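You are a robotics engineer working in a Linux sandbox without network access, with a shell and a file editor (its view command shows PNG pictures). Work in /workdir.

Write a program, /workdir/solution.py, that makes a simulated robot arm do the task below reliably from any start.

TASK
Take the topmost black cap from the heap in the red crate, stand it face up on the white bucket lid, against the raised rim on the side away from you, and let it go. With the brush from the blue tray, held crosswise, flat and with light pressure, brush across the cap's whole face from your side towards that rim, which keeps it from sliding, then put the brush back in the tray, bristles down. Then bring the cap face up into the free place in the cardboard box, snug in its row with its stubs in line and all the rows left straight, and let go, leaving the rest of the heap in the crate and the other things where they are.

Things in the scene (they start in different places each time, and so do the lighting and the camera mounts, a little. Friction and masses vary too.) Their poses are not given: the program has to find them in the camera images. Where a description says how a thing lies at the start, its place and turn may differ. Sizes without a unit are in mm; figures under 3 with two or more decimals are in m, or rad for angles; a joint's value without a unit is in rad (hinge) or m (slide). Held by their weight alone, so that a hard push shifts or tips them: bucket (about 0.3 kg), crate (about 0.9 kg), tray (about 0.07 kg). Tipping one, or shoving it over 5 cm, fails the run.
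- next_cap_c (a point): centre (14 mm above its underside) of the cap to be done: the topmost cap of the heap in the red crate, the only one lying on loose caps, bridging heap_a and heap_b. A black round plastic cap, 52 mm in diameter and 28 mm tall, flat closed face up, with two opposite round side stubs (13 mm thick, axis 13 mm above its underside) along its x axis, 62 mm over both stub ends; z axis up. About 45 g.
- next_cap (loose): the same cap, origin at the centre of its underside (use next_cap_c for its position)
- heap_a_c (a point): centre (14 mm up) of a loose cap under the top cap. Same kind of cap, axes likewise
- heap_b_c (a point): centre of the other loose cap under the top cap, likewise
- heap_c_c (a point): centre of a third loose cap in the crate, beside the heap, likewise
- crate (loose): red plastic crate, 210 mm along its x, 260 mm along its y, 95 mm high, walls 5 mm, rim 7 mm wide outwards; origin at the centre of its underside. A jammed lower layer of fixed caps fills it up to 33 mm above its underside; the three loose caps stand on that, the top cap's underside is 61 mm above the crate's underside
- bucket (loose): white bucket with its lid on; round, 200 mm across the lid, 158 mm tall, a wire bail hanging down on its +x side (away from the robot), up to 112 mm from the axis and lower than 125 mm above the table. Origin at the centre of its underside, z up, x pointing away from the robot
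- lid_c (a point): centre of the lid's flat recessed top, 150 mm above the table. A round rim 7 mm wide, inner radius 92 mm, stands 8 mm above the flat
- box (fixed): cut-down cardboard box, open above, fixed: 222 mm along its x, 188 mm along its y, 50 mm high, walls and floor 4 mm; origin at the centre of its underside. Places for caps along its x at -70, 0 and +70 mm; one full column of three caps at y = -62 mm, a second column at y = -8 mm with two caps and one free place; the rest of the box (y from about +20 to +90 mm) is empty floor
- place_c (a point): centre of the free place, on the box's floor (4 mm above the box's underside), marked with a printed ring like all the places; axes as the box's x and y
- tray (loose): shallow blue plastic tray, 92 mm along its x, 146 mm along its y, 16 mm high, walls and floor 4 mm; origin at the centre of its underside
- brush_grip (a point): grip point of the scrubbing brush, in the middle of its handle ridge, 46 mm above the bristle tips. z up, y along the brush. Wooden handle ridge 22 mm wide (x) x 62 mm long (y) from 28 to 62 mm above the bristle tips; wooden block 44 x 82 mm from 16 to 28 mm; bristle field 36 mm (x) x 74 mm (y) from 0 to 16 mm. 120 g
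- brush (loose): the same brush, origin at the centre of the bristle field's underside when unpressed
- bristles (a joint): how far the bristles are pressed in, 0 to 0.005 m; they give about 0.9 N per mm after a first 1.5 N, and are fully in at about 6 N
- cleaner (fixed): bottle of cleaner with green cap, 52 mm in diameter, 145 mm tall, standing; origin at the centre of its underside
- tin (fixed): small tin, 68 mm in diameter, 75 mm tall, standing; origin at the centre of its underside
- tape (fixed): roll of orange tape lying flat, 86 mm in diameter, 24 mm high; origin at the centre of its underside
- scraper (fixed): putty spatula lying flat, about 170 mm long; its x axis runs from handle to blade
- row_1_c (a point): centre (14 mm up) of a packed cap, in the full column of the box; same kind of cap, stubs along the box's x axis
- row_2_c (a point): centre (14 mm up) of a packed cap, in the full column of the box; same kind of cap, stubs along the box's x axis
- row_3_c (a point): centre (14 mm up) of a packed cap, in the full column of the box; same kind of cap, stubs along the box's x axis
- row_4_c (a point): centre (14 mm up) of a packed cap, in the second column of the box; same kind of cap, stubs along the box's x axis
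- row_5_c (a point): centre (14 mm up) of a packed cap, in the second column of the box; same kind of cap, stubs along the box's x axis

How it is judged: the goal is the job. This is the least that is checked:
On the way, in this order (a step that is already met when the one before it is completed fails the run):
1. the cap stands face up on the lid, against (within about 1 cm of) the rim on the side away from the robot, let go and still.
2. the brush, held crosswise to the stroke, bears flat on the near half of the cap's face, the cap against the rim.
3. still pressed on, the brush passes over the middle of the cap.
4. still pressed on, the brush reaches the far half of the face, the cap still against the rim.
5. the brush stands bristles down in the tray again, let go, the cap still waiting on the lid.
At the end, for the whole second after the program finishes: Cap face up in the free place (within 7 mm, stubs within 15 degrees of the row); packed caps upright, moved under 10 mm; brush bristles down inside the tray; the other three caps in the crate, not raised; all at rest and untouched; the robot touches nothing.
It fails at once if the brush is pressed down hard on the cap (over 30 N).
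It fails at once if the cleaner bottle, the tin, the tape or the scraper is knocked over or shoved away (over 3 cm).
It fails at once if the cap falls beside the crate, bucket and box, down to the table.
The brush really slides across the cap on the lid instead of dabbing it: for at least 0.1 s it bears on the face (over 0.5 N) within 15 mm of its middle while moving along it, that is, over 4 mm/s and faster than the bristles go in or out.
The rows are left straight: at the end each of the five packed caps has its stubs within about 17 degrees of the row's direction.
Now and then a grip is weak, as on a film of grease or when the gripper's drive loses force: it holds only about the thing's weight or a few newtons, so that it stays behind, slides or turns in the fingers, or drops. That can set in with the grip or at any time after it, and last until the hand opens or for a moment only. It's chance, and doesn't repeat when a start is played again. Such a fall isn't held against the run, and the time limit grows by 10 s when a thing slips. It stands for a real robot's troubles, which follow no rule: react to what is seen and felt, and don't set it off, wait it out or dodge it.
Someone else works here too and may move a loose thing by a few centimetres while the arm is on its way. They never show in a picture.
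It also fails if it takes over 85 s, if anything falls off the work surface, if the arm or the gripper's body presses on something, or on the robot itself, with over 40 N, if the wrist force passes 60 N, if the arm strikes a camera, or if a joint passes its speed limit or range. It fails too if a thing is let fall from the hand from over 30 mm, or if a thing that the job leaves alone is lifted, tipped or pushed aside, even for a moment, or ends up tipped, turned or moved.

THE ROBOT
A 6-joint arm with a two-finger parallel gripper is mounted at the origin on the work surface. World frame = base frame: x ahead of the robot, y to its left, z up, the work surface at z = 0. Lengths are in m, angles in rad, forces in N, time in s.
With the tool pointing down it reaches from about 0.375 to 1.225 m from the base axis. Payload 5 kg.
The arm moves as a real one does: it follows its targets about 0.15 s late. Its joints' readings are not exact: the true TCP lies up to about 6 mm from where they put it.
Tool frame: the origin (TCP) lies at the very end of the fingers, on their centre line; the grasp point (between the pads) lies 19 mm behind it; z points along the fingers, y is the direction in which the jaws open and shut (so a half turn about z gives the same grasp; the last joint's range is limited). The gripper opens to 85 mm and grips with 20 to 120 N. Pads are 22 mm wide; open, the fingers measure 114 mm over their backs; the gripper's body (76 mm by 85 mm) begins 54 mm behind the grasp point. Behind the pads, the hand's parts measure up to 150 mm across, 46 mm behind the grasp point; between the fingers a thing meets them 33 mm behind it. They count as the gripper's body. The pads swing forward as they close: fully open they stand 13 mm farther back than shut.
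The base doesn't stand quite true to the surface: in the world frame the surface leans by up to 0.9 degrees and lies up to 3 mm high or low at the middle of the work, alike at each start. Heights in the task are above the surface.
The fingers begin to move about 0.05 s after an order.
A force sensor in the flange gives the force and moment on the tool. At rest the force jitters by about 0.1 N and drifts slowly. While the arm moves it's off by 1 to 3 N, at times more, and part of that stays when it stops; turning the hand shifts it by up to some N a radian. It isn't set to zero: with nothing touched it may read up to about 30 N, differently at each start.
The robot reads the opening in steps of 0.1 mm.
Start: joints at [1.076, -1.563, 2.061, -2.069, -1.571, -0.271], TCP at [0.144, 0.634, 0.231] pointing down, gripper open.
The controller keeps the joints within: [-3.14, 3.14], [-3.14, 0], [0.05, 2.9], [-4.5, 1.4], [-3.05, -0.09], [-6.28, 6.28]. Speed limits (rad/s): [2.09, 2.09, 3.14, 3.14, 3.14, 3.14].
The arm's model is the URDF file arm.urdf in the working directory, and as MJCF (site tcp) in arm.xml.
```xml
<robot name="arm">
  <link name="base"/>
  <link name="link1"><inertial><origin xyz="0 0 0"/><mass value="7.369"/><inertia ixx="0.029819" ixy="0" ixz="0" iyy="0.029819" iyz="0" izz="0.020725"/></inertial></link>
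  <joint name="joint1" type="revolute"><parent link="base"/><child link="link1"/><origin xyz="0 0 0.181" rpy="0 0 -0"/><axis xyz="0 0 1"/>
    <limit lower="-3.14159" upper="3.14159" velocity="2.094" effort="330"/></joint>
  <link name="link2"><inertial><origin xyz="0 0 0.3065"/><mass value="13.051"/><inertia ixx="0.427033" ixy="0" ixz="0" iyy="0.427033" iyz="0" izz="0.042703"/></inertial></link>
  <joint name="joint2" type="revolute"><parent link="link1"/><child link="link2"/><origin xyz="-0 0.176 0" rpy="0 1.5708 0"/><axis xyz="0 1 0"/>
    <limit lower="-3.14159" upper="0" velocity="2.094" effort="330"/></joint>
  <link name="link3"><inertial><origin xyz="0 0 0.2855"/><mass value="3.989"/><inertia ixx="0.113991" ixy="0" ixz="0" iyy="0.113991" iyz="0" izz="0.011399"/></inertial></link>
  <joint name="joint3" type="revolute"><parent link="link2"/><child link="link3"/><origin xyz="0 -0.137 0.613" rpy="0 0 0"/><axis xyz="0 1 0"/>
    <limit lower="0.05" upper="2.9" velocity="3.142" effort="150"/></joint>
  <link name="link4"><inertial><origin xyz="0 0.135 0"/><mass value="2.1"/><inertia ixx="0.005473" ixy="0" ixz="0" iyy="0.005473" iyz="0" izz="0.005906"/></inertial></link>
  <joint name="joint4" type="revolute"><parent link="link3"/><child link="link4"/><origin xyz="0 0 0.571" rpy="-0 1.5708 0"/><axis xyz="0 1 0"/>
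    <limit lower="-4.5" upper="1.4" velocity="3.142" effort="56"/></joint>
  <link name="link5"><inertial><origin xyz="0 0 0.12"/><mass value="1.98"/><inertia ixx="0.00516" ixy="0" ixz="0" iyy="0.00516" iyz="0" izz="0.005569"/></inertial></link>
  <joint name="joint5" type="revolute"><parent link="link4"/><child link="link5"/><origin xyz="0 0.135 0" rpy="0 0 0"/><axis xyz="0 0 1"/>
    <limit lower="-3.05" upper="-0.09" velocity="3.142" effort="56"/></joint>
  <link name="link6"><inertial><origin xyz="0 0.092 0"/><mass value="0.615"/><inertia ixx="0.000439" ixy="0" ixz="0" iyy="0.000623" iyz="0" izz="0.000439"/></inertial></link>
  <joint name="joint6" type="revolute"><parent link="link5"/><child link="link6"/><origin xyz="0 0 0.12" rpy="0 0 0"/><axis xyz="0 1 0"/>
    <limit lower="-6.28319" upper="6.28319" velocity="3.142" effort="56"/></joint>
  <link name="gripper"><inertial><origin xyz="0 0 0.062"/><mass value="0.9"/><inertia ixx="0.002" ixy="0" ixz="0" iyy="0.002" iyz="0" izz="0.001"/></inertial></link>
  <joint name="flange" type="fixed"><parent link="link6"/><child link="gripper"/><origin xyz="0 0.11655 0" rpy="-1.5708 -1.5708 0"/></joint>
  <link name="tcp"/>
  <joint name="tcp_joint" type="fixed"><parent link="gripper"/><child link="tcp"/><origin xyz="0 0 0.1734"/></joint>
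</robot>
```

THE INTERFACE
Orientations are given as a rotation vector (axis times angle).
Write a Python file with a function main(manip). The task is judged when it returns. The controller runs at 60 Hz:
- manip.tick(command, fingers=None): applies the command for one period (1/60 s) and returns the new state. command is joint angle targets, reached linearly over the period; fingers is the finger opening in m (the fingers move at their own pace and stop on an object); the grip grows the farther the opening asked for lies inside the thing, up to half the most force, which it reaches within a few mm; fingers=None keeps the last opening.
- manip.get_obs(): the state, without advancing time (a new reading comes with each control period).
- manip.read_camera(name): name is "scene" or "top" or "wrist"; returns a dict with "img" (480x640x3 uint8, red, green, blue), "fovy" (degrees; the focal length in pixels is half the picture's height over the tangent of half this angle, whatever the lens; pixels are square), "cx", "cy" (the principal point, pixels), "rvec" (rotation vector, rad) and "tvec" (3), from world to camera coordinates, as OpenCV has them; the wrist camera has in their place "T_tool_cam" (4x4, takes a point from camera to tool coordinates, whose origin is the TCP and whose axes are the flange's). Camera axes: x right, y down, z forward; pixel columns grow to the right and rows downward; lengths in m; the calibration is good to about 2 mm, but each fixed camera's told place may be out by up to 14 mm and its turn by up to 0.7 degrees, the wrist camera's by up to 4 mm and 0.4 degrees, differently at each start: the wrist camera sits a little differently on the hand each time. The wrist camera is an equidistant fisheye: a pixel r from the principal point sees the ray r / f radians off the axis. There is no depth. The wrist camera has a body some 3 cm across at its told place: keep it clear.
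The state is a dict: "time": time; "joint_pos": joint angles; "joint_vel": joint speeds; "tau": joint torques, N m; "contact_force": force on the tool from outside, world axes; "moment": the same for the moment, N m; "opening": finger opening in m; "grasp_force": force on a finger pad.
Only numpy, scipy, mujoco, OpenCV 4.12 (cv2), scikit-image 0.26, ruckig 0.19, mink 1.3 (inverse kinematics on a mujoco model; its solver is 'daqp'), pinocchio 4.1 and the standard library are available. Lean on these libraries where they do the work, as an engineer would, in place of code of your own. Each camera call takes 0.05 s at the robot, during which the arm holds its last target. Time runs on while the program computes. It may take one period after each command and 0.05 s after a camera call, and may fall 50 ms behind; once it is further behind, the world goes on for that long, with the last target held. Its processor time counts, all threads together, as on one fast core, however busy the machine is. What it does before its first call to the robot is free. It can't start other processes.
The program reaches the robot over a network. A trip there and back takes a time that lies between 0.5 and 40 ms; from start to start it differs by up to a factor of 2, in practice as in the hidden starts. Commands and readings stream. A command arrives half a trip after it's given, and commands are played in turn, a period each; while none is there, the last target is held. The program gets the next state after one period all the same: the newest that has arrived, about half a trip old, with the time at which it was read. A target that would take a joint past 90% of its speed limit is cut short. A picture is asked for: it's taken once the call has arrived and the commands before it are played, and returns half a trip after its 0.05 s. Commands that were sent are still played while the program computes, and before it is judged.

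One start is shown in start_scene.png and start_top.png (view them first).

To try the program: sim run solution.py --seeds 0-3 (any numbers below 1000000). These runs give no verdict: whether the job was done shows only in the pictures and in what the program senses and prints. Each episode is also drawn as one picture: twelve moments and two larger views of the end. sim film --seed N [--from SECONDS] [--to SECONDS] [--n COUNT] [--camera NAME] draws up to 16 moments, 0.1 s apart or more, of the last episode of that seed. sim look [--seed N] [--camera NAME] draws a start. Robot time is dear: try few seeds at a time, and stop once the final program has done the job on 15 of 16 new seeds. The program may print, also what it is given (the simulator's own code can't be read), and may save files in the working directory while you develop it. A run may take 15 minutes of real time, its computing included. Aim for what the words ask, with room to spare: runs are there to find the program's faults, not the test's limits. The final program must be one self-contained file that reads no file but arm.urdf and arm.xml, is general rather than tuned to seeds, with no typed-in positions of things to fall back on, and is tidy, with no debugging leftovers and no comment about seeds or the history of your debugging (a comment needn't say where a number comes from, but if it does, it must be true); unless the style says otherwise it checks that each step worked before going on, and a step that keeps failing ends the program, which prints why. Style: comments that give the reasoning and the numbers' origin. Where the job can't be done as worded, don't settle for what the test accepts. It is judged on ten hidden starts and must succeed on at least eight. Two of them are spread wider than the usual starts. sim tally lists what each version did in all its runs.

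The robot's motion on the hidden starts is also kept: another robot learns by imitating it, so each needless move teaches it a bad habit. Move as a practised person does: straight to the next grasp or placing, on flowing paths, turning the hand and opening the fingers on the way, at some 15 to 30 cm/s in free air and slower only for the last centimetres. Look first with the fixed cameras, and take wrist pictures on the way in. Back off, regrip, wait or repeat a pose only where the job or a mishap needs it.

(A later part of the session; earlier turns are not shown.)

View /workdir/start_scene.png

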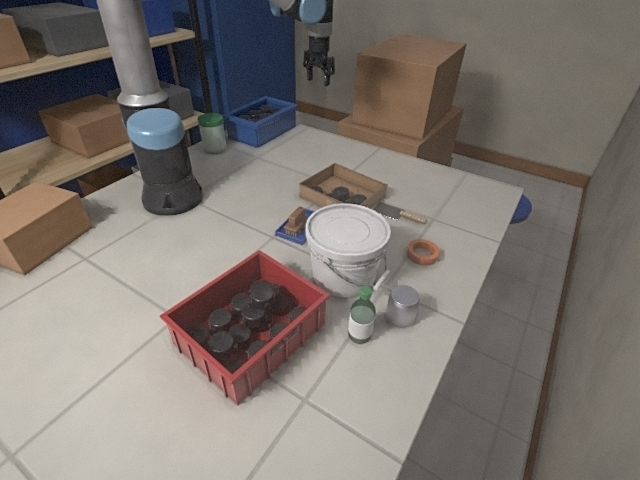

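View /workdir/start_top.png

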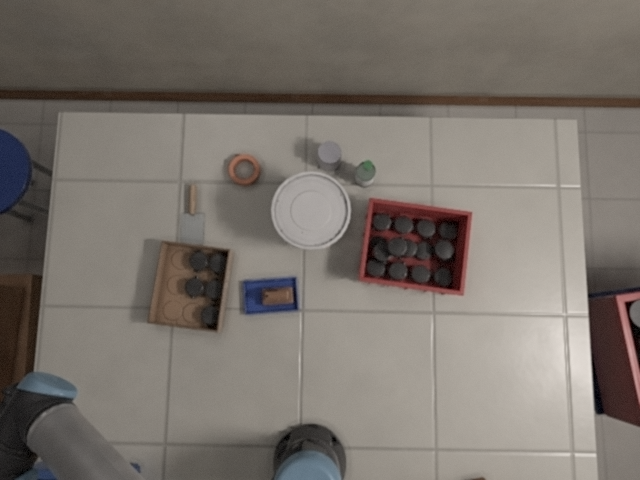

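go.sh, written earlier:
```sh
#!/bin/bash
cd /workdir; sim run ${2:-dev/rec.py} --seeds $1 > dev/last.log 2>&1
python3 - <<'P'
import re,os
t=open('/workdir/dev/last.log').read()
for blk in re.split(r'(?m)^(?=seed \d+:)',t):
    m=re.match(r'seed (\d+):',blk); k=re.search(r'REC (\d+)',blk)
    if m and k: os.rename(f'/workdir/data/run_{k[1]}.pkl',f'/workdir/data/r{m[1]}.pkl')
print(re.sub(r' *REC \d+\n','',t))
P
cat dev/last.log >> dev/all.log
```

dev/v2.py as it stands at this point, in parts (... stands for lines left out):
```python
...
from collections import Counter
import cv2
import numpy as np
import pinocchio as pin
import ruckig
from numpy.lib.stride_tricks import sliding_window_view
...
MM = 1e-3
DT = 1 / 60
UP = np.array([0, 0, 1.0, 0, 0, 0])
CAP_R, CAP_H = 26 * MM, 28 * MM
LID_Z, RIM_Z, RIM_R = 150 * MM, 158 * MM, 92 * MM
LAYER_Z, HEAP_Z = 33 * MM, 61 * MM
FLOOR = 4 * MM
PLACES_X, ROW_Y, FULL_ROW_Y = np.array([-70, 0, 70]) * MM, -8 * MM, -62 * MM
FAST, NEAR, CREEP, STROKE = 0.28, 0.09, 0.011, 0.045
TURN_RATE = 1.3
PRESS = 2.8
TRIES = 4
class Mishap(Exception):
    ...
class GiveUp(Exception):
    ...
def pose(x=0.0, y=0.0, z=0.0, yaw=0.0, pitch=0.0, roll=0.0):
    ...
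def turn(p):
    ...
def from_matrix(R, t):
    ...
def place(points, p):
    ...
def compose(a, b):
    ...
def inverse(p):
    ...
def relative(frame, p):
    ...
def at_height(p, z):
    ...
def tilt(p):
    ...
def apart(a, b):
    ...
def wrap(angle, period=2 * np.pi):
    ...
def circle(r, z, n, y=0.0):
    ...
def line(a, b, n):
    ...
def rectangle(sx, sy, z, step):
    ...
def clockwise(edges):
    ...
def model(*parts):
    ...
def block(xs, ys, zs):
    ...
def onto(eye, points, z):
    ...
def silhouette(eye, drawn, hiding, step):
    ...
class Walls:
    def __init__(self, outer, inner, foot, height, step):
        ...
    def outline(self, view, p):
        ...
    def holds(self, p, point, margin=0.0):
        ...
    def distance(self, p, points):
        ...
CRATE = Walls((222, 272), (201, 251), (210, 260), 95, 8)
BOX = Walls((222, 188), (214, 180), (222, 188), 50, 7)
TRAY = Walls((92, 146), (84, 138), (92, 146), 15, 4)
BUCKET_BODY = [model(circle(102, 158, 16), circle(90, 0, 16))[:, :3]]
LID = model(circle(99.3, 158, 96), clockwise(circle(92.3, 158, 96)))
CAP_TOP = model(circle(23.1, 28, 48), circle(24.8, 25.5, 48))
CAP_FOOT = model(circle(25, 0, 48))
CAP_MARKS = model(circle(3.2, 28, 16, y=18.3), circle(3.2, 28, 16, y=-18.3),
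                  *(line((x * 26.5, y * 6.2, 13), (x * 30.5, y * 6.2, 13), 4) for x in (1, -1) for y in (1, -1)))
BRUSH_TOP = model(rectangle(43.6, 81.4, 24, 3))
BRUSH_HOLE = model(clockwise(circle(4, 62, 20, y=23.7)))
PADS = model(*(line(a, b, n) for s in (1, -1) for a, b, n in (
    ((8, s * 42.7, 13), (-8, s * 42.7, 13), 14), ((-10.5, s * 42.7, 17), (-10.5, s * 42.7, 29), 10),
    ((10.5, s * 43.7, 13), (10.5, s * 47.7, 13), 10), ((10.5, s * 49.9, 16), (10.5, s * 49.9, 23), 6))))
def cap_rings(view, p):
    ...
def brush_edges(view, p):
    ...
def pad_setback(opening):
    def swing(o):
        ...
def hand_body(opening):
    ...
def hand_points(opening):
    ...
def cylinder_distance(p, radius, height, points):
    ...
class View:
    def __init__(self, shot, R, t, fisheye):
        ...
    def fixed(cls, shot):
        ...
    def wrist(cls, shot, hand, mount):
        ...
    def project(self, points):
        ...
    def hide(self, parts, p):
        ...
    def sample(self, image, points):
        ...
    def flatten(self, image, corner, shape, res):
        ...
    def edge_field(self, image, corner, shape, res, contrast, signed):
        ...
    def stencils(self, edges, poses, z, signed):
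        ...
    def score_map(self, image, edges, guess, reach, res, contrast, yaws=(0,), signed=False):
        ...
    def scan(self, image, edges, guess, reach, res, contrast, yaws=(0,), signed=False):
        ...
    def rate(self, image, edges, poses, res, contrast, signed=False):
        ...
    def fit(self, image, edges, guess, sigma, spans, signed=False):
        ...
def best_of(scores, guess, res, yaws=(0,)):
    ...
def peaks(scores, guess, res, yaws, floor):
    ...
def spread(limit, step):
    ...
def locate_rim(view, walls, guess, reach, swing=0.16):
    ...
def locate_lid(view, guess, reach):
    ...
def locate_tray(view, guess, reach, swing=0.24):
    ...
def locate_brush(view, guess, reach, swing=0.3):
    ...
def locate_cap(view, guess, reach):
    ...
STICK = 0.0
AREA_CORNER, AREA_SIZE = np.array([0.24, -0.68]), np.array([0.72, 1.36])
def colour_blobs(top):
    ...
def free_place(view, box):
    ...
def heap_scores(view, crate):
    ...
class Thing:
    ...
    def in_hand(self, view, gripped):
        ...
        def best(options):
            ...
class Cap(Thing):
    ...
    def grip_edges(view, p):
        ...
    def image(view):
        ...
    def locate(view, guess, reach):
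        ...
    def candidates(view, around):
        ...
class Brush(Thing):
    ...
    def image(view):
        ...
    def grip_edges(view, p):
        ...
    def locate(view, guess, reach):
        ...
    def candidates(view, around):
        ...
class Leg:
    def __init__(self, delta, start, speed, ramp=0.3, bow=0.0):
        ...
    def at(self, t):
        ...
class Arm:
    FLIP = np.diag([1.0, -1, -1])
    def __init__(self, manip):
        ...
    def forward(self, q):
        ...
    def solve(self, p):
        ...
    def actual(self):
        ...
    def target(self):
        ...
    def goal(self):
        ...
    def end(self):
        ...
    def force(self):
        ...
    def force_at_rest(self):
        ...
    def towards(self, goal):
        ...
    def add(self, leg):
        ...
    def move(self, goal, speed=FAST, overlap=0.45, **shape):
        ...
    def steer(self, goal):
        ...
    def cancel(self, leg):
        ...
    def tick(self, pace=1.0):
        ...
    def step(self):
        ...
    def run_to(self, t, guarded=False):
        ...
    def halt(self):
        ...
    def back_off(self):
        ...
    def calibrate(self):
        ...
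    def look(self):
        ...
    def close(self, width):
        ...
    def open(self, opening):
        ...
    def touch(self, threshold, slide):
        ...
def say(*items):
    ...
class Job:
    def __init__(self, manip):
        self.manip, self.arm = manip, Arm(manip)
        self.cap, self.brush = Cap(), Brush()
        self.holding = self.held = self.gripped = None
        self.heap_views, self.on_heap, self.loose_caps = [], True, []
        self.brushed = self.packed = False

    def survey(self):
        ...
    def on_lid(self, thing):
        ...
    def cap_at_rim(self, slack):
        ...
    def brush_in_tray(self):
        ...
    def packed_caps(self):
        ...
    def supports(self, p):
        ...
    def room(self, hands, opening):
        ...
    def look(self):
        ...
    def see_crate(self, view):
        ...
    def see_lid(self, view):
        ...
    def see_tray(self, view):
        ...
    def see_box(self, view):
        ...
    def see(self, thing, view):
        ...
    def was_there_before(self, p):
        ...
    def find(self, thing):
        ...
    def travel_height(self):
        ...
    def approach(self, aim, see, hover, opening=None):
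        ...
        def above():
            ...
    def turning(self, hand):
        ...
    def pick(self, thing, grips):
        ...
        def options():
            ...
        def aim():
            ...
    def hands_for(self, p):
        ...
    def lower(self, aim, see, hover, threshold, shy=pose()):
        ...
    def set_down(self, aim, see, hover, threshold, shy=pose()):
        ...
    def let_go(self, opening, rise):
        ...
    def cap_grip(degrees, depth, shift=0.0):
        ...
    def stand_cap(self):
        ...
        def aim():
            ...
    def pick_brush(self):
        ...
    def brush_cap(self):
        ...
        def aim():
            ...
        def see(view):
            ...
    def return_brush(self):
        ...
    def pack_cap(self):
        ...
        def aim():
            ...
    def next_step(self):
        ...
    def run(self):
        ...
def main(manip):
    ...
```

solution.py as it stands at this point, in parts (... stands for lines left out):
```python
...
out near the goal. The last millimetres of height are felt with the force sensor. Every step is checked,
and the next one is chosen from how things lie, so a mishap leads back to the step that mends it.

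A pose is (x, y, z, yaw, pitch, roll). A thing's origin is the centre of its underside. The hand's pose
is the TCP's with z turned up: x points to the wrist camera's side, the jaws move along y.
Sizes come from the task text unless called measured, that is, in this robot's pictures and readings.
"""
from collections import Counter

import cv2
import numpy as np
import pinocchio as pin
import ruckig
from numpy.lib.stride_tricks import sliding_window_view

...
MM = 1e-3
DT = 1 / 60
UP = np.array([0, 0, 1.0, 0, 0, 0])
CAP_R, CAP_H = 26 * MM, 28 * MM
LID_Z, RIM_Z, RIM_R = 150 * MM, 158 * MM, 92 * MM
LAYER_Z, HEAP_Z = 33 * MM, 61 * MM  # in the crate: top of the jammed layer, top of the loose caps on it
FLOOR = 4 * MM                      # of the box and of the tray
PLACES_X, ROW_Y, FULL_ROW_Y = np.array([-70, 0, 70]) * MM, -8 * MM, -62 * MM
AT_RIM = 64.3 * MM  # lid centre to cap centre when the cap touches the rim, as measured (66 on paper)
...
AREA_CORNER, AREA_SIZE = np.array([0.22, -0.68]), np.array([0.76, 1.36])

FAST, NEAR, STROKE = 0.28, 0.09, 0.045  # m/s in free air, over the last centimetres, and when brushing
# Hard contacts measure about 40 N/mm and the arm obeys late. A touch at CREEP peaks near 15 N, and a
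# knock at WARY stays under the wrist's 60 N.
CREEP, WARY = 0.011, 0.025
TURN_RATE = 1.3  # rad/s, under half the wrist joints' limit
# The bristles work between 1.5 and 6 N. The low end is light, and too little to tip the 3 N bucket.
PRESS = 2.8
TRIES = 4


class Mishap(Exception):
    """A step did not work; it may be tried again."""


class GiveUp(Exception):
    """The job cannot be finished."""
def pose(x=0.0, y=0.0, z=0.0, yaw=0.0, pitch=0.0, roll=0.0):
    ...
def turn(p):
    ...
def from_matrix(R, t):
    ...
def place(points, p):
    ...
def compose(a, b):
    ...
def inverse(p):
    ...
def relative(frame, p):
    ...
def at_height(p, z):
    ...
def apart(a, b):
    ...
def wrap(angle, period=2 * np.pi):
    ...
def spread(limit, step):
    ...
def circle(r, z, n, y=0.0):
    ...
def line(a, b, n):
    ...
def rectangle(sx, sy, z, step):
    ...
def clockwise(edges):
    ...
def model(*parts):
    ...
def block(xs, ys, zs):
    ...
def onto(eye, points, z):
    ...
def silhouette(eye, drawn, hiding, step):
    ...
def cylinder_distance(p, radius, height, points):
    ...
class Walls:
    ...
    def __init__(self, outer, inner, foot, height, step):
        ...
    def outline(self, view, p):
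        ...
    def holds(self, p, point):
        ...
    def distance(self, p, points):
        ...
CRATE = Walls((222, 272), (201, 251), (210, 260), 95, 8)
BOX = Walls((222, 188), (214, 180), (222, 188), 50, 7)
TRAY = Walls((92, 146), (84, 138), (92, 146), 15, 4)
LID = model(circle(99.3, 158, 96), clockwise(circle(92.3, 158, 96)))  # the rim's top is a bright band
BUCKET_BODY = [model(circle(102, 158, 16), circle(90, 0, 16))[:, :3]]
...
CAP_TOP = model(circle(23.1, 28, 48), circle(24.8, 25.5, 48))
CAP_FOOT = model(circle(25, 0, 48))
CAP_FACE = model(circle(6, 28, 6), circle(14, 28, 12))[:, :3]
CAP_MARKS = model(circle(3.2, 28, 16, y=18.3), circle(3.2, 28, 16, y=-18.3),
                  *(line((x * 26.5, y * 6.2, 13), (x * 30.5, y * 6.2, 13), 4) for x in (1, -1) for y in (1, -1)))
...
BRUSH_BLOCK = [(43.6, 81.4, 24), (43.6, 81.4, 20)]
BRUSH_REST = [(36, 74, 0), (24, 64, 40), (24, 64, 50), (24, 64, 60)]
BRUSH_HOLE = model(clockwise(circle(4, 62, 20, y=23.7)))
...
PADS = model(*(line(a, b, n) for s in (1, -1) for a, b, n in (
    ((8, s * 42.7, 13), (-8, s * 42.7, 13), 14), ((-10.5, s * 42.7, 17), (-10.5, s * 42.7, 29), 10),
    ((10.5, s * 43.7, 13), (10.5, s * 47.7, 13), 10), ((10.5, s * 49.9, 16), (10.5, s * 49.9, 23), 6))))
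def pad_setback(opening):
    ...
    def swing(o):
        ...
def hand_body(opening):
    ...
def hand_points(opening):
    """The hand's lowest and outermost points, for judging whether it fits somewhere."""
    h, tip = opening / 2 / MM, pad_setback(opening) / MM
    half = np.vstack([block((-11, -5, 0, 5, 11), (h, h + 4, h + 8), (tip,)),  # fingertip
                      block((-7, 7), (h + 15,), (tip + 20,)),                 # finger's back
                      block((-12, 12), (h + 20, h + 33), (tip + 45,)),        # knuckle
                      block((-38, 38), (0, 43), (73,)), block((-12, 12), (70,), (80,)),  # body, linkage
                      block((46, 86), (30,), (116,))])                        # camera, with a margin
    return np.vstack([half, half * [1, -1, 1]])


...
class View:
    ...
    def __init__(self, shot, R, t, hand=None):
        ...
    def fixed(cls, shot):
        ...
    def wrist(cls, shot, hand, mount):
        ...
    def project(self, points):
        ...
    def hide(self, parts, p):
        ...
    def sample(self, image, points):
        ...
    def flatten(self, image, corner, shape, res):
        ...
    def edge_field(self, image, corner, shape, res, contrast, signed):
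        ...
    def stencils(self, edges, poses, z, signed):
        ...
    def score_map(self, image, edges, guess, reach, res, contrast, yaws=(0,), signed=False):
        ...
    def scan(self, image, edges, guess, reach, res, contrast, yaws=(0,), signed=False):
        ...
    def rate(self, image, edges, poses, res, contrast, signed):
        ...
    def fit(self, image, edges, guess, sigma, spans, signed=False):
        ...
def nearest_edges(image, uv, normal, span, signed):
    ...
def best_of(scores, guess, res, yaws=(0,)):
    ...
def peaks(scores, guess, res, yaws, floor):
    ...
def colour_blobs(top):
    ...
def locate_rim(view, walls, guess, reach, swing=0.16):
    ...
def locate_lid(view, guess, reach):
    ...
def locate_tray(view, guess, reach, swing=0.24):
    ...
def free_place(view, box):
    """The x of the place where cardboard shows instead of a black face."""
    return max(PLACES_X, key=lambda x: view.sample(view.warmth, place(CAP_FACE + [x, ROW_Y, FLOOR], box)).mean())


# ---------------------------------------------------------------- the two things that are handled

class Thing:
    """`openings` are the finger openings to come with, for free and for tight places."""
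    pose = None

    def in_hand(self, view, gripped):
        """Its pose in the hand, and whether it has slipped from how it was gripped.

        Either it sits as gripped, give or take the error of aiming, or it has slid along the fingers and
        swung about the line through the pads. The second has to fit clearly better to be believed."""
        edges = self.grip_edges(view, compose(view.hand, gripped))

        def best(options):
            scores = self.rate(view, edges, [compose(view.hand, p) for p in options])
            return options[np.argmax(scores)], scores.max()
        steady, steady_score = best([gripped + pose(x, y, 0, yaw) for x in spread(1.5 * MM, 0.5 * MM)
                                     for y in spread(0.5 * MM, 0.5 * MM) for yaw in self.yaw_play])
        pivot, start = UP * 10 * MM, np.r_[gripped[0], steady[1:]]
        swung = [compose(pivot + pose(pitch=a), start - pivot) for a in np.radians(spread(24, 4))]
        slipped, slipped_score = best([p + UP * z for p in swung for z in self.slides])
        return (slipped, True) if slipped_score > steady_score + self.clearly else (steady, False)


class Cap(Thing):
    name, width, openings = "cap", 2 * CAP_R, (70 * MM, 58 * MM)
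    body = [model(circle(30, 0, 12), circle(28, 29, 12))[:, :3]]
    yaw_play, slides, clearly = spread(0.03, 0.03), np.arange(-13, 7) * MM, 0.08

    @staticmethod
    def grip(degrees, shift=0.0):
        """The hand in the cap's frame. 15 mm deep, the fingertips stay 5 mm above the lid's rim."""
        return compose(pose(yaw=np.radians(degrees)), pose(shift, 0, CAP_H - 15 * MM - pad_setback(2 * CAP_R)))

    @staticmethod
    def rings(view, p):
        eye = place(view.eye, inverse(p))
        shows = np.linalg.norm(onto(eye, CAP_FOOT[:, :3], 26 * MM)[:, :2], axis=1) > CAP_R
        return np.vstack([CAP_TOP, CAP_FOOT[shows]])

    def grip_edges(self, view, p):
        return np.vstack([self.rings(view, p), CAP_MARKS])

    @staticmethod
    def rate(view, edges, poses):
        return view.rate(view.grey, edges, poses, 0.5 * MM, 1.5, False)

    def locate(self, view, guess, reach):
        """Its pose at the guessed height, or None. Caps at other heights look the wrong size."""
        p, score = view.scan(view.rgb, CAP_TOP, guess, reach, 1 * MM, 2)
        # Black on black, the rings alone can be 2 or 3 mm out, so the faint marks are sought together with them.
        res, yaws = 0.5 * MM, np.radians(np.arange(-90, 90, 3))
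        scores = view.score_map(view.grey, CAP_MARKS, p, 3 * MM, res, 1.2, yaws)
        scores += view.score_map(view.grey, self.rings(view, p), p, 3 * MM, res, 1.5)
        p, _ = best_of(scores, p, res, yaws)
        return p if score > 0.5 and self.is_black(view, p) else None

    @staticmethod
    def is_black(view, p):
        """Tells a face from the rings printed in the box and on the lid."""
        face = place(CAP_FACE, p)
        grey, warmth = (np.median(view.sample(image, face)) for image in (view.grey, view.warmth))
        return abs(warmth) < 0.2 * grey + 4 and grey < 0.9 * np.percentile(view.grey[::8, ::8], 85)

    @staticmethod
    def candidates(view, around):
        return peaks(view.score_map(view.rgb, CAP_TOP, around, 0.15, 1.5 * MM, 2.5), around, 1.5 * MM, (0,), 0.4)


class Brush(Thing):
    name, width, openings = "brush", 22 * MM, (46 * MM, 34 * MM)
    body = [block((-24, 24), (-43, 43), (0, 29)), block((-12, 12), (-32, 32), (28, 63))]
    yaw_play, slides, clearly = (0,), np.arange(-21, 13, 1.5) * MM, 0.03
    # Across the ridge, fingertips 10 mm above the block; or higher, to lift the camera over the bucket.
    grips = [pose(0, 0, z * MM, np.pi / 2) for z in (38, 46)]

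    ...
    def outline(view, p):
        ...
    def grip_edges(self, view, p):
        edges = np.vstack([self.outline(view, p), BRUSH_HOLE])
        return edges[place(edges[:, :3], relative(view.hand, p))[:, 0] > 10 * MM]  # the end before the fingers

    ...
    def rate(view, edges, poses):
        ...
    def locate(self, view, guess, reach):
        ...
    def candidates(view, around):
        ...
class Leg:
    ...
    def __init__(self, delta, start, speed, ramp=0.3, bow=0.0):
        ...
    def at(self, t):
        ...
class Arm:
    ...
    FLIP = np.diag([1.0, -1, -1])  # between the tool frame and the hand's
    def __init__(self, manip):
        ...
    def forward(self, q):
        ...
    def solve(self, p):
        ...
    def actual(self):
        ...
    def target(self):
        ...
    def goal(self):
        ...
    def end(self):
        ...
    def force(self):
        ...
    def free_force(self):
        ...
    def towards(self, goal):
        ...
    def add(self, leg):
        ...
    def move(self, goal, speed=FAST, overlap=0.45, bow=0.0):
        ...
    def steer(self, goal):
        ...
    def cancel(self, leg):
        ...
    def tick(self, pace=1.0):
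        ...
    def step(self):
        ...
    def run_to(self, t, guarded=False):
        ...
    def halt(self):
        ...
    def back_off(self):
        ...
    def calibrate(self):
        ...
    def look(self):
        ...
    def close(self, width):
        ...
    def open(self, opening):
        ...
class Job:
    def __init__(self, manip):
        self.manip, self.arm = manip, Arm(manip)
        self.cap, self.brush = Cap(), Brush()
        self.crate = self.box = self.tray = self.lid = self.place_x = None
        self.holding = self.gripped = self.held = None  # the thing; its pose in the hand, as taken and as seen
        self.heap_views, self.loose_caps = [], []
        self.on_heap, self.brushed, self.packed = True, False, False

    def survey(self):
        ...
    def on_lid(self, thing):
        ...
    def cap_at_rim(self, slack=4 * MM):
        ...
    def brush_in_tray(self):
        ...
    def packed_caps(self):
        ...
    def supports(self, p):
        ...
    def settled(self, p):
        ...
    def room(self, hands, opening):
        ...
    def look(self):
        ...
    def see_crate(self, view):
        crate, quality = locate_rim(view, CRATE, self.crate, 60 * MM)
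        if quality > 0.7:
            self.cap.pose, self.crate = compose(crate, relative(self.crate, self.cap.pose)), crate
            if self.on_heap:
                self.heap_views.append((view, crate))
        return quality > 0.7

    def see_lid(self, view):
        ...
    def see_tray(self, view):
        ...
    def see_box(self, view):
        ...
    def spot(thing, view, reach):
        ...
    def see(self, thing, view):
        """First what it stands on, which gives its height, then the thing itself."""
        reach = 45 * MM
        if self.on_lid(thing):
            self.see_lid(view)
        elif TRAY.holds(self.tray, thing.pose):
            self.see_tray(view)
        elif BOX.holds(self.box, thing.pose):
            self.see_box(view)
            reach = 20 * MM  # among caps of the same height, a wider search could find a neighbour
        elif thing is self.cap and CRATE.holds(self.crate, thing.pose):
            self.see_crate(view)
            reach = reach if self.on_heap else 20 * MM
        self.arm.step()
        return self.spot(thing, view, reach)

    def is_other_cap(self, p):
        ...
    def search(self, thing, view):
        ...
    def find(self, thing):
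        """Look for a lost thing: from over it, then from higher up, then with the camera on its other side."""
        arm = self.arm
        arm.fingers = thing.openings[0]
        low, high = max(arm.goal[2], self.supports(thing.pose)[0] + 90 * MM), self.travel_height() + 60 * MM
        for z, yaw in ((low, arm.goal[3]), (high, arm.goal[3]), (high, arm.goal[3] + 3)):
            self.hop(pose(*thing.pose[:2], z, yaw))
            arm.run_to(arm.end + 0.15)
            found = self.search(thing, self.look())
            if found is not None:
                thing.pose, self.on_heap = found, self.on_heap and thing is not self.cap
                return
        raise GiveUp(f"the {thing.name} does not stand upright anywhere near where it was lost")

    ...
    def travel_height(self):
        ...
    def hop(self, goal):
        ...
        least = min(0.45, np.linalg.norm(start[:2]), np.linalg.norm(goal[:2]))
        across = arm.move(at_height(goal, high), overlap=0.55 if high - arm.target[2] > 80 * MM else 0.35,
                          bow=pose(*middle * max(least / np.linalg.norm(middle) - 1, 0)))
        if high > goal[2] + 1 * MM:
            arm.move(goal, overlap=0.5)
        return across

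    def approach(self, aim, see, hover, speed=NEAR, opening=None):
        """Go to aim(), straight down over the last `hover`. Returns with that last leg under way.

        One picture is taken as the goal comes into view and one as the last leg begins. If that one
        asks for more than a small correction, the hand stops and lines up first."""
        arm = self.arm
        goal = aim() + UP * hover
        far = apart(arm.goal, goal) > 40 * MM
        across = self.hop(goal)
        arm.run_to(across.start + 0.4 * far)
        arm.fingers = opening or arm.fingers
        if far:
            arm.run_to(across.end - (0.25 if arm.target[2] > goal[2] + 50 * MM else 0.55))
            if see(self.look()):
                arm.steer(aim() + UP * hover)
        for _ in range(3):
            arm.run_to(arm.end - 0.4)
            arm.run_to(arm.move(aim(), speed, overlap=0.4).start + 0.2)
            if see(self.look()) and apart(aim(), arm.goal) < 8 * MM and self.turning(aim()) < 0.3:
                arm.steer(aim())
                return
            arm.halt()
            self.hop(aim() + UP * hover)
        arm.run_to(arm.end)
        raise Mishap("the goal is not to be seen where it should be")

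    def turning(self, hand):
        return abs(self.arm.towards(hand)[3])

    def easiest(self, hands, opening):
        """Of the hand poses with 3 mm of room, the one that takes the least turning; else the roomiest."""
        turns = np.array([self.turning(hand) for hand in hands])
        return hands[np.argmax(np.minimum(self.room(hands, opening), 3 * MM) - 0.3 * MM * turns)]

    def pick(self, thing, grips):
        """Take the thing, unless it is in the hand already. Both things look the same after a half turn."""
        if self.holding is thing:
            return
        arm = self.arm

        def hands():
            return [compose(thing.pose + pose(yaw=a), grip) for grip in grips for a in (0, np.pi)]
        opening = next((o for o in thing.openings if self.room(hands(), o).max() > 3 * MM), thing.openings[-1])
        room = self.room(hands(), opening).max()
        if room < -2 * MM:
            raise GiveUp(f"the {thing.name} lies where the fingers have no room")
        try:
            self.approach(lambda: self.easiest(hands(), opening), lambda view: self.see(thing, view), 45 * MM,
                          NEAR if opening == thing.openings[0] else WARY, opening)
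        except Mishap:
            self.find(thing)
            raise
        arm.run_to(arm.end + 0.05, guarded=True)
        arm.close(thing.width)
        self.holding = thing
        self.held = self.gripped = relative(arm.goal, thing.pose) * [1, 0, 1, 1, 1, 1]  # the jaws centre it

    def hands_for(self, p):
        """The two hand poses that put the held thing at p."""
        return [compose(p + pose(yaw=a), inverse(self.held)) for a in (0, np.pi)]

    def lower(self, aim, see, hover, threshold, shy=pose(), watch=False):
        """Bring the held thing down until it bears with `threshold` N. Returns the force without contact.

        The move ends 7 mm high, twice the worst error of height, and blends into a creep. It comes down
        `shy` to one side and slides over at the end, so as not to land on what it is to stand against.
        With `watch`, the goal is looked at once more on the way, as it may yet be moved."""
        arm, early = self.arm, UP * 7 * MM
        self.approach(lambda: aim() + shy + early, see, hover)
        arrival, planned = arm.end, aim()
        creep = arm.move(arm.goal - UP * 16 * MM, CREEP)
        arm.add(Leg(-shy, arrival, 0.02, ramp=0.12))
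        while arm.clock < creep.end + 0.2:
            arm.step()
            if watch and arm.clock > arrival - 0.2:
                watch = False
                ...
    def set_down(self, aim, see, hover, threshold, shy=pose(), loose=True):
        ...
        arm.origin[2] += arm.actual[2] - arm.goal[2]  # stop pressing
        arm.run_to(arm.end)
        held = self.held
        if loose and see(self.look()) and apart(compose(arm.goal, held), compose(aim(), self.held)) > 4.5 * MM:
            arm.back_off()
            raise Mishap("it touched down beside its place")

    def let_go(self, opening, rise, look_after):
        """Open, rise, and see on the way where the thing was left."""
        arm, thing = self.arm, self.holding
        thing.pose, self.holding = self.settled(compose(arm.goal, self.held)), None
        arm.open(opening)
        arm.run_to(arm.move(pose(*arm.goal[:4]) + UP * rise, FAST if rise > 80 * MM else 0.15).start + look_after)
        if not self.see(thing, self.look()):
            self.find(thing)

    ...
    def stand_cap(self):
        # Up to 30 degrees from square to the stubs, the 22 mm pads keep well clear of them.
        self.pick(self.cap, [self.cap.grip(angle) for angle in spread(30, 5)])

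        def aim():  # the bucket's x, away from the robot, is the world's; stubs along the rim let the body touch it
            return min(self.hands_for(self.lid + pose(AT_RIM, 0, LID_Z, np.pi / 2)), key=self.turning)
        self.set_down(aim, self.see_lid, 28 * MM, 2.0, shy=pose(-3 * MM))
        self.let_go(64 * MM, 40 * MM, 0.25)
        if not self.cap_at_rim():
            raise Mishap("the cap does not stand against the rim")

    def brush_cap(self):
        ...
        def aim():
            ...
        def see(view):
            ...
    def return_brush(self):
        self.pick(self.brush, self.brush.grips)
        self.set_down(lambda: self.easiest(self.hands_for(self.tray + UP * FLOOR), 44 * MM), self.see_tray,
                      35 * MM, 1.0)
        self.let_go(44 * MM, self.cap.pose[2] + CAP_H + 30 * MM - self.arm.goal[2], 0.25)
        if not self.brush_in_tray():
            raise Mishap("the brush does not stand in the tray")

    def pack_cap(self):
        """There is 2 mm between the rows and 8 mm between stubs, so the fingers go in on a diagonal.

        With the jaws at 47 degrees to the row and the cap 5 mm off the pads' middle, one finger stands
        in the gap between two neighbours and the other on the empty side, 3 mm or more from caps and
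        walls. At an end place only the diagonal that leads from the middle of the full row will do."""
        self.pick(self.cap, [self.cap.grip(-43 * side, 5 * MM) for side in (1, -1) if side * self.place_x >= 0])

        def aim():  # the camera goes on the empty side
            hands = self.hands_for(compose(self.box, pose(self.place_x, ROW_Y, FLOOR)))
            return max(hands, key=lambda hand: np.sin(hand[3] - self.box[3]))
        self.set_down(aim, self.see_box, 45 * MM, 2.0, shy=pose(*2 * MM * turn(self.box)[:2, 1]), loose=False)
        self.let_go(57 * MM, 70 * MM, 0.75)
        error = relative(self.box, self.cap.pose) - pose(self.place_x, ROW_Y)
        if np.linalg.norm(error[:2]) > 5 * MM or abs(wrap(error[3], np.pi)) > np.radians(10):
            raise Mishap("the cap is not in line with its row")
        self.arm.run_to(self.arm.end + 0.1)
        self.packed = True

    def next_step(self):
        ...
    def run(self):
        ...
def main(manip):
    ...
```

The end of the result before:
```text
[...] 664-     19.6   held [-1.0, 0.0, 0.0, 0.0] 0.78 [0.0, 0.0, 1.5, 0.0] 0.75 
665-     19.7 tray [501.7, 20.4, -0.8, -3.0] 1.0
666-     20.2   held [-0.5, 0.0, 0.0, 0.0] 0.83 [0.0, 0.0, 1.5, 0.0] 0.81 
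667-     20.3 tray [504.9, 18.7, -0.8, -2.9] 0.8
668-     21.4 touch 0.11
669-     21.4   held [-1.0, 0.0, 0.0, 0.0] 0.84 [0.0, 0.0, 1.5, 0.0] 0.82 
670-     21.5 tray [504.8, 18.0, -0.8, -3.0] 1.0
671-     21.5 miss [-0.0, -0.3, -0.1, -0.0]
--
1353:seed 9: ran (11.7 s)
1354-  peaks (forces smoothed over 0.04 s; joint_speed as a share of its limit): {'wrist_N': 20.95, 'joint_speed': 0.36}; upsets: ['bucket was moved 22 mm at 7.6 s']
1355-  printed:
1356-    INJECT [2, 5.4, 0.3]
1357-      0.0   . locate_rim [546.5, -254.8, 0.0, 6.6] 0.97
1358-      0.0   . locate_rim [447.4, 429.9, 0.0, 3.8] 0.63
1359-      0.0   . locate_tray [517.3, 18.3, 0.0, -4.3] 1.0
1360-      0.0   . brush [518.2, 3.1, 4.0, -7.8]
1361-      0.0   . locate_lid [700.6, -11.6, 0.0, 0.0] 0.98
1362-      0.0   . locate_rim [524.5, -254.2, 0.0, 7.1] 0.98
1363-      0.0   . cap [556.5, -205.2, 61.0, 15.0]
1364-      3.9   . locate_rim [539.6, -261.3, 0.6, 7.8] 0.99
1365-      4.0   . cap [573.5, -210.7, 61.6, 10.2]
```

```bash
cd /workdir && cp solution.py dev/v3.py && python3 - <<'P'
s=open('solution.py').read()
def rep(a,b,n=1):
    global s
    assert s.count(a)==n,(a,s.count(a))
    s=s.replace(a,b)
rep("from collections import Counter\n","from collections import Counter, namedtuple\n")
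rep("PRESS = 2.8\n","""PRESS = 2.8
# How much wider than a thing the fingers come down, in free and in tight places. The aim is good to 2 mm.
ROOMY, TIGHT = 18 * MM, 6 * MM
""")
rep("block((-12, 12), (70,), (80,)),","block((-12, 12), (75,), (65,)),")
rep('''class Thing:
    """`openings` are the finger openings to come with, for free and for tight places."""
    pose = None
''','''Grasp = namedtuple("Grasp", "hand width spare")


class Thing:
    pose = None
    strayed = False  # whether it has ever had to be searched for
''')
rep('name, width, openings = "cap", 2 * CAP_R, (70 * MM, 58 * MM)','name = "cap"')
rep('''    def grip(degrees, shift=0.0):
        """The hand in the cap's frame. 15 mm deep, the fingertips stay 5 mm above the lid's rim."""
        return compose(pose(yaw=np.radians(degrees)), pose(shift, 0, CAP_H - 15 * MM - pad_setback(2 * CAP_R)))
''','''    def grips(degrees, shift=0.0):
        """Hand poses in the cap's frame, by width. 15 mm deep, the fingertips stay 5 mm above the lid's rim."""
        hand = pose(shift, 0, CAP_H - 15 * MM - pad_setback(2 * CAP_R))
        return {2 * CAP_R: [compose(pose(yaw=a), hand) for a in np.radians(degrees)]}
''')
rep('name, width, openings = "brush", 22 * MM, (46 * MM, 34 * MM)','name = "brush"')
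rep('''    # Across the ridge, fingertips 10 mm above the block; or higher, to lift the camera over the bucket.
    grips = [pose(0, 0, z * MM, np.pi / 2) for z in (38, 46)]
''','''    # Across the ridge, fingertips 10 mm above the block, or higher to lift the camera over the bucket.
    # Or by the ridge's ends, which turns the hand's narrow side to a bucket that stands close.
    grips = {22 * MM: [pose(0, 0, z * MM, np.pi / 2) for z in (38, 46)],
             62 * MM: [pose(0, 0, 38 * MM - pad_setback(62 * MM))]}
''')
rep("# the end before the fingers","# the part before the fingers")
rep('''        self.holding = self.gripped = self.held = None  # the thing; its pose in the hand, as taken and as seen
''','''        self.holding = self.gripped = self.held = None  # the thing; its pose in the hand, as taken and as seen
        self.grasp = None
''')
rep("self.on_heap, self.brushed, self.packed = True, False, False","self.brushed = self.packed = False")
rep("            if self.on_heap:\n","            if not self.cap.strayed:\n")
rep("reach = reach if self.on_heap else 20 * MM","reach = 20 * MM if thing.strayed else reach")
rep("        arm.fingers = thing.openings[0]\n","        arm.fingers = self.grasp.width + ROOMY\n")
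rep("thing.pose, self.on_heap = found, self.on_heap and thing is not self.cap","thing.pose, thing.strayed = found, True")
rep('''    def approach(self, aim, see, hover, speed=NEAR, opening=None):''','''    def approach(self, aim, see, hover, speed=NEAR):''')
rep('''        One picture is taken as the goal comes into view and one as the last leg begins. If that one
        asks for more than a small correction, the hand stops and lines up first."""''','''        One picture is taken as the goal comes into view and one as the last leg begins. If they ask for
        more correction than there is way left for, the hand stops and lines up first."""''')
rep('''        arm.run_to(across.start + 0.4 * far)
        arm.fingers = opening or arm.fingers
''','''        arm.run_to(across.start + 0.4 * far)  # by now the fingers are clear of where they let go
        if not self.holding:
            arm.fingers = self.grasp.width + self.grasp.spare
''')
rep('''            if see(self.look()):
                arm.steer(aim() + UP * hover)
''','''            see(self.look())
            if self.turning(aim()) < 0.8:
                arm.steer(aim() + UP * hover)
            else:
                arm.halt()
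                self.hop(aim() + UP * hover)
''')
a=s.index("    def easiest(self"); b=s.index("    def hands_for(self")
s=s[:a]+'''    def easiest(self, hands, opening):
        """The hand pose with 3 mm of room that takes the least turning, else the roomiest; and its merit."""
        turns = np.array([self.turning(hand) for hand in hands])
        merit = np.round(np.minimum(self.room(hands, opening), 3 * MM) - 0.3 * MM * turns, 5)  # ties go to the first
        return hands[np.argmax(merit)], merit.max()

    def choose_grasp(self, thing, grips):
        """Both things look the same after a half turn. A tight opening must gain 1 mm to be chosen."""
        options = []
        for width, poses in grips.items():
            hands = [compose(thing.pose + pose(yaw=a), p) for p in poses for a in (0, np.pi)]
            for spare, cost in ((ROOMY, 0), (TIGHT, 1 * MM)):
                hand, merit = self.easiest(hands, width + spare)
                options.append((merit - cost, Grasp(hand, width, spare)))
        merit, self.grasp = max(options, key=lambda option: option[0])
        if thing.strayed and merit < -4 * MM:
            self.arm.halt()
            raise GiveUp(f"the {thing.name} lies where the fingers have no room")

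    def pick(self, thing, grips):
        """Take the thing, unless it is in the hand already."""
        if self.holding is thing:
            return
        arm = self.arm

        def see(view):
            seen = self.see(thing, view)
            self.choose_grasp(thing, grips)
            arm.fingers = self.grasp.width + self.grasp.spare
            return seen
        self.choose_grasp(thing, grips)
        try:
            self.approach(lambda: self.grasp.hand, see, 45 * MM, NEAR if self.grasp.spare == ROOMY else WARY)
        except Mishap:
            self.find(thing)
            raise
        arm.run_to(arm.end + 0.05, guarded=True)
        arm.close(self.grasp.width)
        self.holding = thing
        self.held = self.gripped = relative(arm.goal, thing.pose) * [1, 0, 1, 1, 1, 1]  # the jaws centre it

'''+s[b:]
rep('''    def let_go(self, opening, rise, look_after):
        """Open, rise, and see on the way where the thing was left."""''','''    def let_go(self, spare, rise, look_after):
        """Open by `spare`, rise, and see on the way where the thing was left."""''')
rep("        arm.open(opening)\n        arm.run_to(arm.move(pose(*arm","        arm.open(self.grasp.width + spare)\n        arm.run_to(arm.move(pose(*arm")
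rep("[self.cap.grip(angle) for angle in spread(30, 5)]","self.cap.grips(spread(30, 5))")
rep("self.let_go(64 * MM,","self.let_go(12 * MM,")
rep('''        self.set_down(lambda: self.easiest(self.hands_for(self.tray + UP * FLOOR), 44 * MM), self.see_tray,
                      35 * MM, 1.0)
        self.let_go(44 * MM,''','''
        def aim():  # in the middle, or off it if the bucket leaves the hand no room there
            hands = [hand for x in (0, -12, 12) for hand in self.hands_for(compose(self.tray, pose(x * MM, 0, FLOOR)))]
            return self.easiest(hands, self.grasp.width + ROOMY)[0]
        self.set_down(aim, self.see_tray, 35 * MM, 1.0)
        self.let_go(ROOMY,''')
rep("[self.cap.grip(-43 * side, 5 * MM) for side in (1, -1) if side * self.place_x >= 0])","self.cap.grips([-43 * side for side in (1, -1) if side * self.place_x >= 0], 5 * MM))")
rep("self.let_go(57 * MM,","self.let_go(5 * MM,")
open('solution.py','w').write(s)
P
awk 'length>120{print FILENAME": "FNR}' solution.py; dev/go.sh 9,13 > dev/o.txt; cut -c1-160 dev/o.txt
```

```text
seed 9: ran (31.26 s, 0.12 s of it while the program computed)
  peaks (forces smoothed over 0.04 s; joint_speed as a share of its limit): {'wrist_N': 20.95, 'joint_speed': 0.41}; upsets: ['bucket was moved 22 mm at 7.6 s']
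  printed:
      0.0   . locate_rim [546.5, -254.8, 0.0, 6.6] 0.97
      0.0   . locate_rim [447.4, 429.9, 0.0, 3.8] 0.63
      0.0   . locate_tray [517.3, 18.3, 0.0, -4.3] 1.0
      0.0   . brush [518.2, 3.1, 4.0, -7.8]
      0.0   . locate_lid [700.6, -11.6, 0.0, 0.0] 0.98
      0.0   . locate_rim [524.5, -254.2, 0.0, 7.1] 0.98
      0.0   . cap [556.5, -205.2, 61.0, 15.0]
      3.9   . locate_rim [539.6, -261.3, 0.6, 7.8] 0.99
      4.0   . cap [573.5, -210.7, 61.6, 10.2]
      4.3   . locate_rim [537.8, -259.1, 0.3, 7.7] 1.0
      4.5   . cap [572.4, -208.4, 61.3, 10.1]
      6.7   . held [-1.0, 0.0, 0.0, 0.0] False
      6.8   . locate_lid [689.3, -9.1, -0.4, 0.0] 0.91
      7.2   . held [-1.5, 0.5, 0.0, 0.0] False
      7.3   . locate_lid [689.0, -10.9, -0.9, 0.0] 0.72
      7.7   . held [-1.5, 0.0, 0.0, 1.7] False
      7.8   . locate_lid [669.9, -22.8, -1.0, 0.0] 0.65
      7.8 stand_cap: the goal has moved
      8.6   . held [-1.5, 0.5, 0.0, 1.7] False
      8.7   . locate_lid [669.7, -22.3, -0.4, 0.0] 0.73
      9.1   . held [-1.5, 0.5, 0.0, 1.7] False
      9.1   . locate_lid [669.8, -22.1, -0.9, 0.0] 0.66
      9.7 touch 1.12
      9.8   . held [-1.5, 0.5, 0.0, 0.0] False
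      9.8   . locate_lid [669.7, -22.1, -1.0, 0.0] 0.64
     10.3   . locate_lid [669.4, -22.0, -1.2, 0.0] 0.61
     10.4   . cap [734.7, -23.3, 148.8, 88.3]
     10.4 gap [65.3, -1.2, 150.0, 88.3]
     10.4 stand_cap: done
     11.4   . locate_tray [501.7, 17.9, -1.2, -2.7] 1.0
     11.5   . brush [503.7, 0.9, 2.8, -6.1]
     11.9   . locate_tray [503.7, 17.5, -1.2, -3.0] 0.97
     12.0   . brush [504.9, 0.2, 2.8, -6.5]
     14.2   . held [-1.0, -0.5, 0.0, 0.0] False
     14.3   . locate_lid [670.1, -22.4, -1.0, 0.0] 0.79
     14.7   . held [-0.5, -0.5, 0.0, 0.0] False
     14.8   . locate_lid [670.5, -23.3, -0.0, 0.0] 0.86
     16.0 touch -1.03
     17.4 brush_cap: done
     18.8   . held [-0.5, -0.5, 0.0, 0.0] False
     18.9   . locate_tray [499.6, 18.4, -0.0, -2.9] 1.0
     19.4   . held [0.0, -0.5, 0.0, 0.0] False
     19.5   . locate_tray [504.3, 18.6, -0.0, -2.9] 0.77
     19.9   . held [-0.5, 0.0, 0.0, 0.0] False
     20.0   . locate_tray [505.8, 17.9, -0.0, -2.9] 0.79
     20.7 touch -1.04
     20.7   . held [-0.5, 0.0, 0.0, 0.0] False
     20.8   . locate_tray [505.7, 17.5, -0.0, -2.8] 0.97
     21.3   . locate_tray [505.8, 17.4, -0.0, -2.9] 0.94
     21.4   . brush None
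     22.2   . brush [504.1, 19.0, 4.0, -3.0]
     22.2   . brush None
     22.2   . brush None
     22.2 search [504.1, 19.0, 4.0, -3.0]
     22.2 intray [-1.9, 1.5, 4.0, -0.1]
     22.2 return_brush: done
     23.2   . locate_lid [670.4, -22.3, -0.8, 0.0] 0.91
     23.3   . cap None
     23.7   . locate_lid [670.2, -22.2, -0.5, 0.0] 0.72
     23.8   . cap [735.0, -22.4, 149.5, 88.3]
     27.0   . held [1.5, 0.5, 0.0, -1.7] False
     27.1   . locate_rim [428.5, 428.5, 1.4, 4.7] 0.96
     27.5   . held [1.5, 0.5, 0.0, -1.7] False
     27.6   . locate_rim [428.9, 427.3, 0.2, 4.8] 0.97
     28.8 touch 0.1
     29.7   . locate_rim [429.1, 427.4, 1.6, 4.8] 0.96
     29.8   . cap [430.5, 418.8, 4.2, 7.8]
     29.9 packed 0.0 [0.7, -0.6, 2.7, 3.1]
     29.9 pack_cap: done
seed 13: ran (30.34 s, 0.12 s of it while the program computed)
  peaks (forces smoothed over 0.04 s; joint_speed as a share of its limit): {'wrist_N': 12.82, 'joint_speed': 0.54}; upsets: ['bucket was moved 32 mm at 2.9 s']
  printed:
      0.0   . locate_rim [521.7, -246.7, 0.0, 2.1] 0.97
      0.0   . locate_rim [573.5, 373.8, 0.0, -9.2] 0.75
      0.0   . locate_tray [458.1, -13.1, 0.0, 1.9] 1.0
      0.0   . brush [453.9, -9.9, 4.0, -3.2]
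      0.0   . locate_lid [631.7, 80.1, 0.0, 0.0] 1.0
      0.0   . locate_rim [505.8, -253.4, 0.0, 2.2] 0.97
      0.0   . cap [470.3, -201.4, 61.0, -90.0]
      3.7   . locate_rim [513.5, -254.5, -1.7, 3.0] 0.94
      3.8   . cap [476.7, -202.6, 59.3, -89.0]
      4.2   . locate_rim [512.7, -252.7, -0.7, 3.1] 0.97
      4.3   . cap [475.3, -201.9, 60.3, -88.9]
      6.7   . held [0.5, 0.0, 0.0, 0.0] False
      6.8   . locate_lid [601.2, 47.8, -0.4, 0.0] 0.87
      7.3   . held [0.5, 0.0, 0.0, 0.0] False
      7.4   . locate_lid [602.7, 47.4, -0.2, 0.0] 0.83
      7.8   . held [0.5, 0.0, 0.0, 0.0] False
      7.9   . locate_lid [601.3, 47.4, -1.6, 0.0] 0.77
      8.6 touch 0.5
      8.6   . held [0.5, 0.0, 0.0, 0.0] False
      8.7   . locate_lid [602.5, 47.3, -1.8, 0.0] 0.74
      9.1   . locate_lid [602.8, 47.6, -1.5, 0.0] 0.7
      9.2   . cap [667.2, 47.2, 148.5, -90.0]
      9.2 gap [64.4, -0.4, 150.0, -90.0]
      9.2 stand_cap: done
     10.9   . locate_tray [443.8, -19.4, -1.5, 3.6] 1.0
     11.0   . brush [439.6, -17.1, 2.5, -2.2]
     11.4   . locate_tray [445.8, -19.6, -1.5, 3.1] 0.7
     11.5   . brush [440.3, -17.4, 2.5, -3.0]
     13.7   . held [-1.5, 0.0, 0.0, 0.0] False
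     13.8   . locate_lid [603.0, 49.5, -2.1, 0.0] 0.8
     14.2   . held [-1.5, -0.5, 0.0, 0.0] False
     14.3   . locate_lid [601.6, 46.9, 0.3, 0.0] 0.83
     15.5 touch -1.62
     16.9 brush_cap: done
     18.3   . held [-1.5, 0.0, 0.0, 0.0] False
     18.4   . locate_tray [444.2, -19.1, 0.3, 3.1] 1.0
     18.9   . held [-1.0, 0.0, 0.0, 0.0] False
     19.0   . locate_tray [446.3, -19.2, 0.3, 3.1] 0.99
     19.4   . held [-1.0, 0.0, 0.0, 0.0] False
     19.5   . locate_tray [447.2, -19.6, 0.3, 3.0] 0.99
     20.2 touch -1.22
     20.2   . held [-1.0, 0.0, 0.0, 0.0] False
     20.3   . locate_tray [447.3, -19.7, 0.3, 3.1] 0.97
     20.8   . locate_tray [447.1, -19.8, 0.3, 3.0] 0.94
     20.9   . brush None
     21.8   . brush [445.5, -18.0, 4.3, 2.9]
     21.8   . brush None
     21.8   . brush None
     21.8   . brush None
     21.8   . brush None
     21.8   . brush None
     21.8   . brush None
     21.8 search [445.5, -18.0, 4.3, 2.9]
     21.8 intray [-1.5, 1.8, 4.0, -0.0]
     21.8 return_brush: done
     22.7   . locate_lid [602.5, 47.9, -0.9, 0.0] 0.7
     22.8   . cap None
     23.2   . locate_lid [602.8, 45.4, -0.2, 0.0] 0.78
     23.3   . cap [666.2, 46.6, 149.8, -90.0]
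     26.0   . held [0.0, 0.5, 0.0, 0.0] False
     26.1   . locate_rim [556.4, 366.9, 1.5, -8.5] 0.98
     26.5   . held [0.5, -0.5, 0.0, 1.7] False
     26.6   . locate_rim [557.0, 366.3, 0.7, -8.5] 1.0
     27.9 touch -1.34
     28.8   . locate_rim [557.1, 366.3, 1.1, -8.5] 0.97
     28.9   . cap [555.3, 358.9, 4.7, 168.5]
     29.0 packed 0.0 [-0.7, 0.4, 3.6, 177.0]
     29.0 pack_cap: done
seed 9 drawn, picture: /workdir/pics/film_42_9.png
seed 13 drawn, picture: /workdir/pics/film_42_13.png
2 run
```

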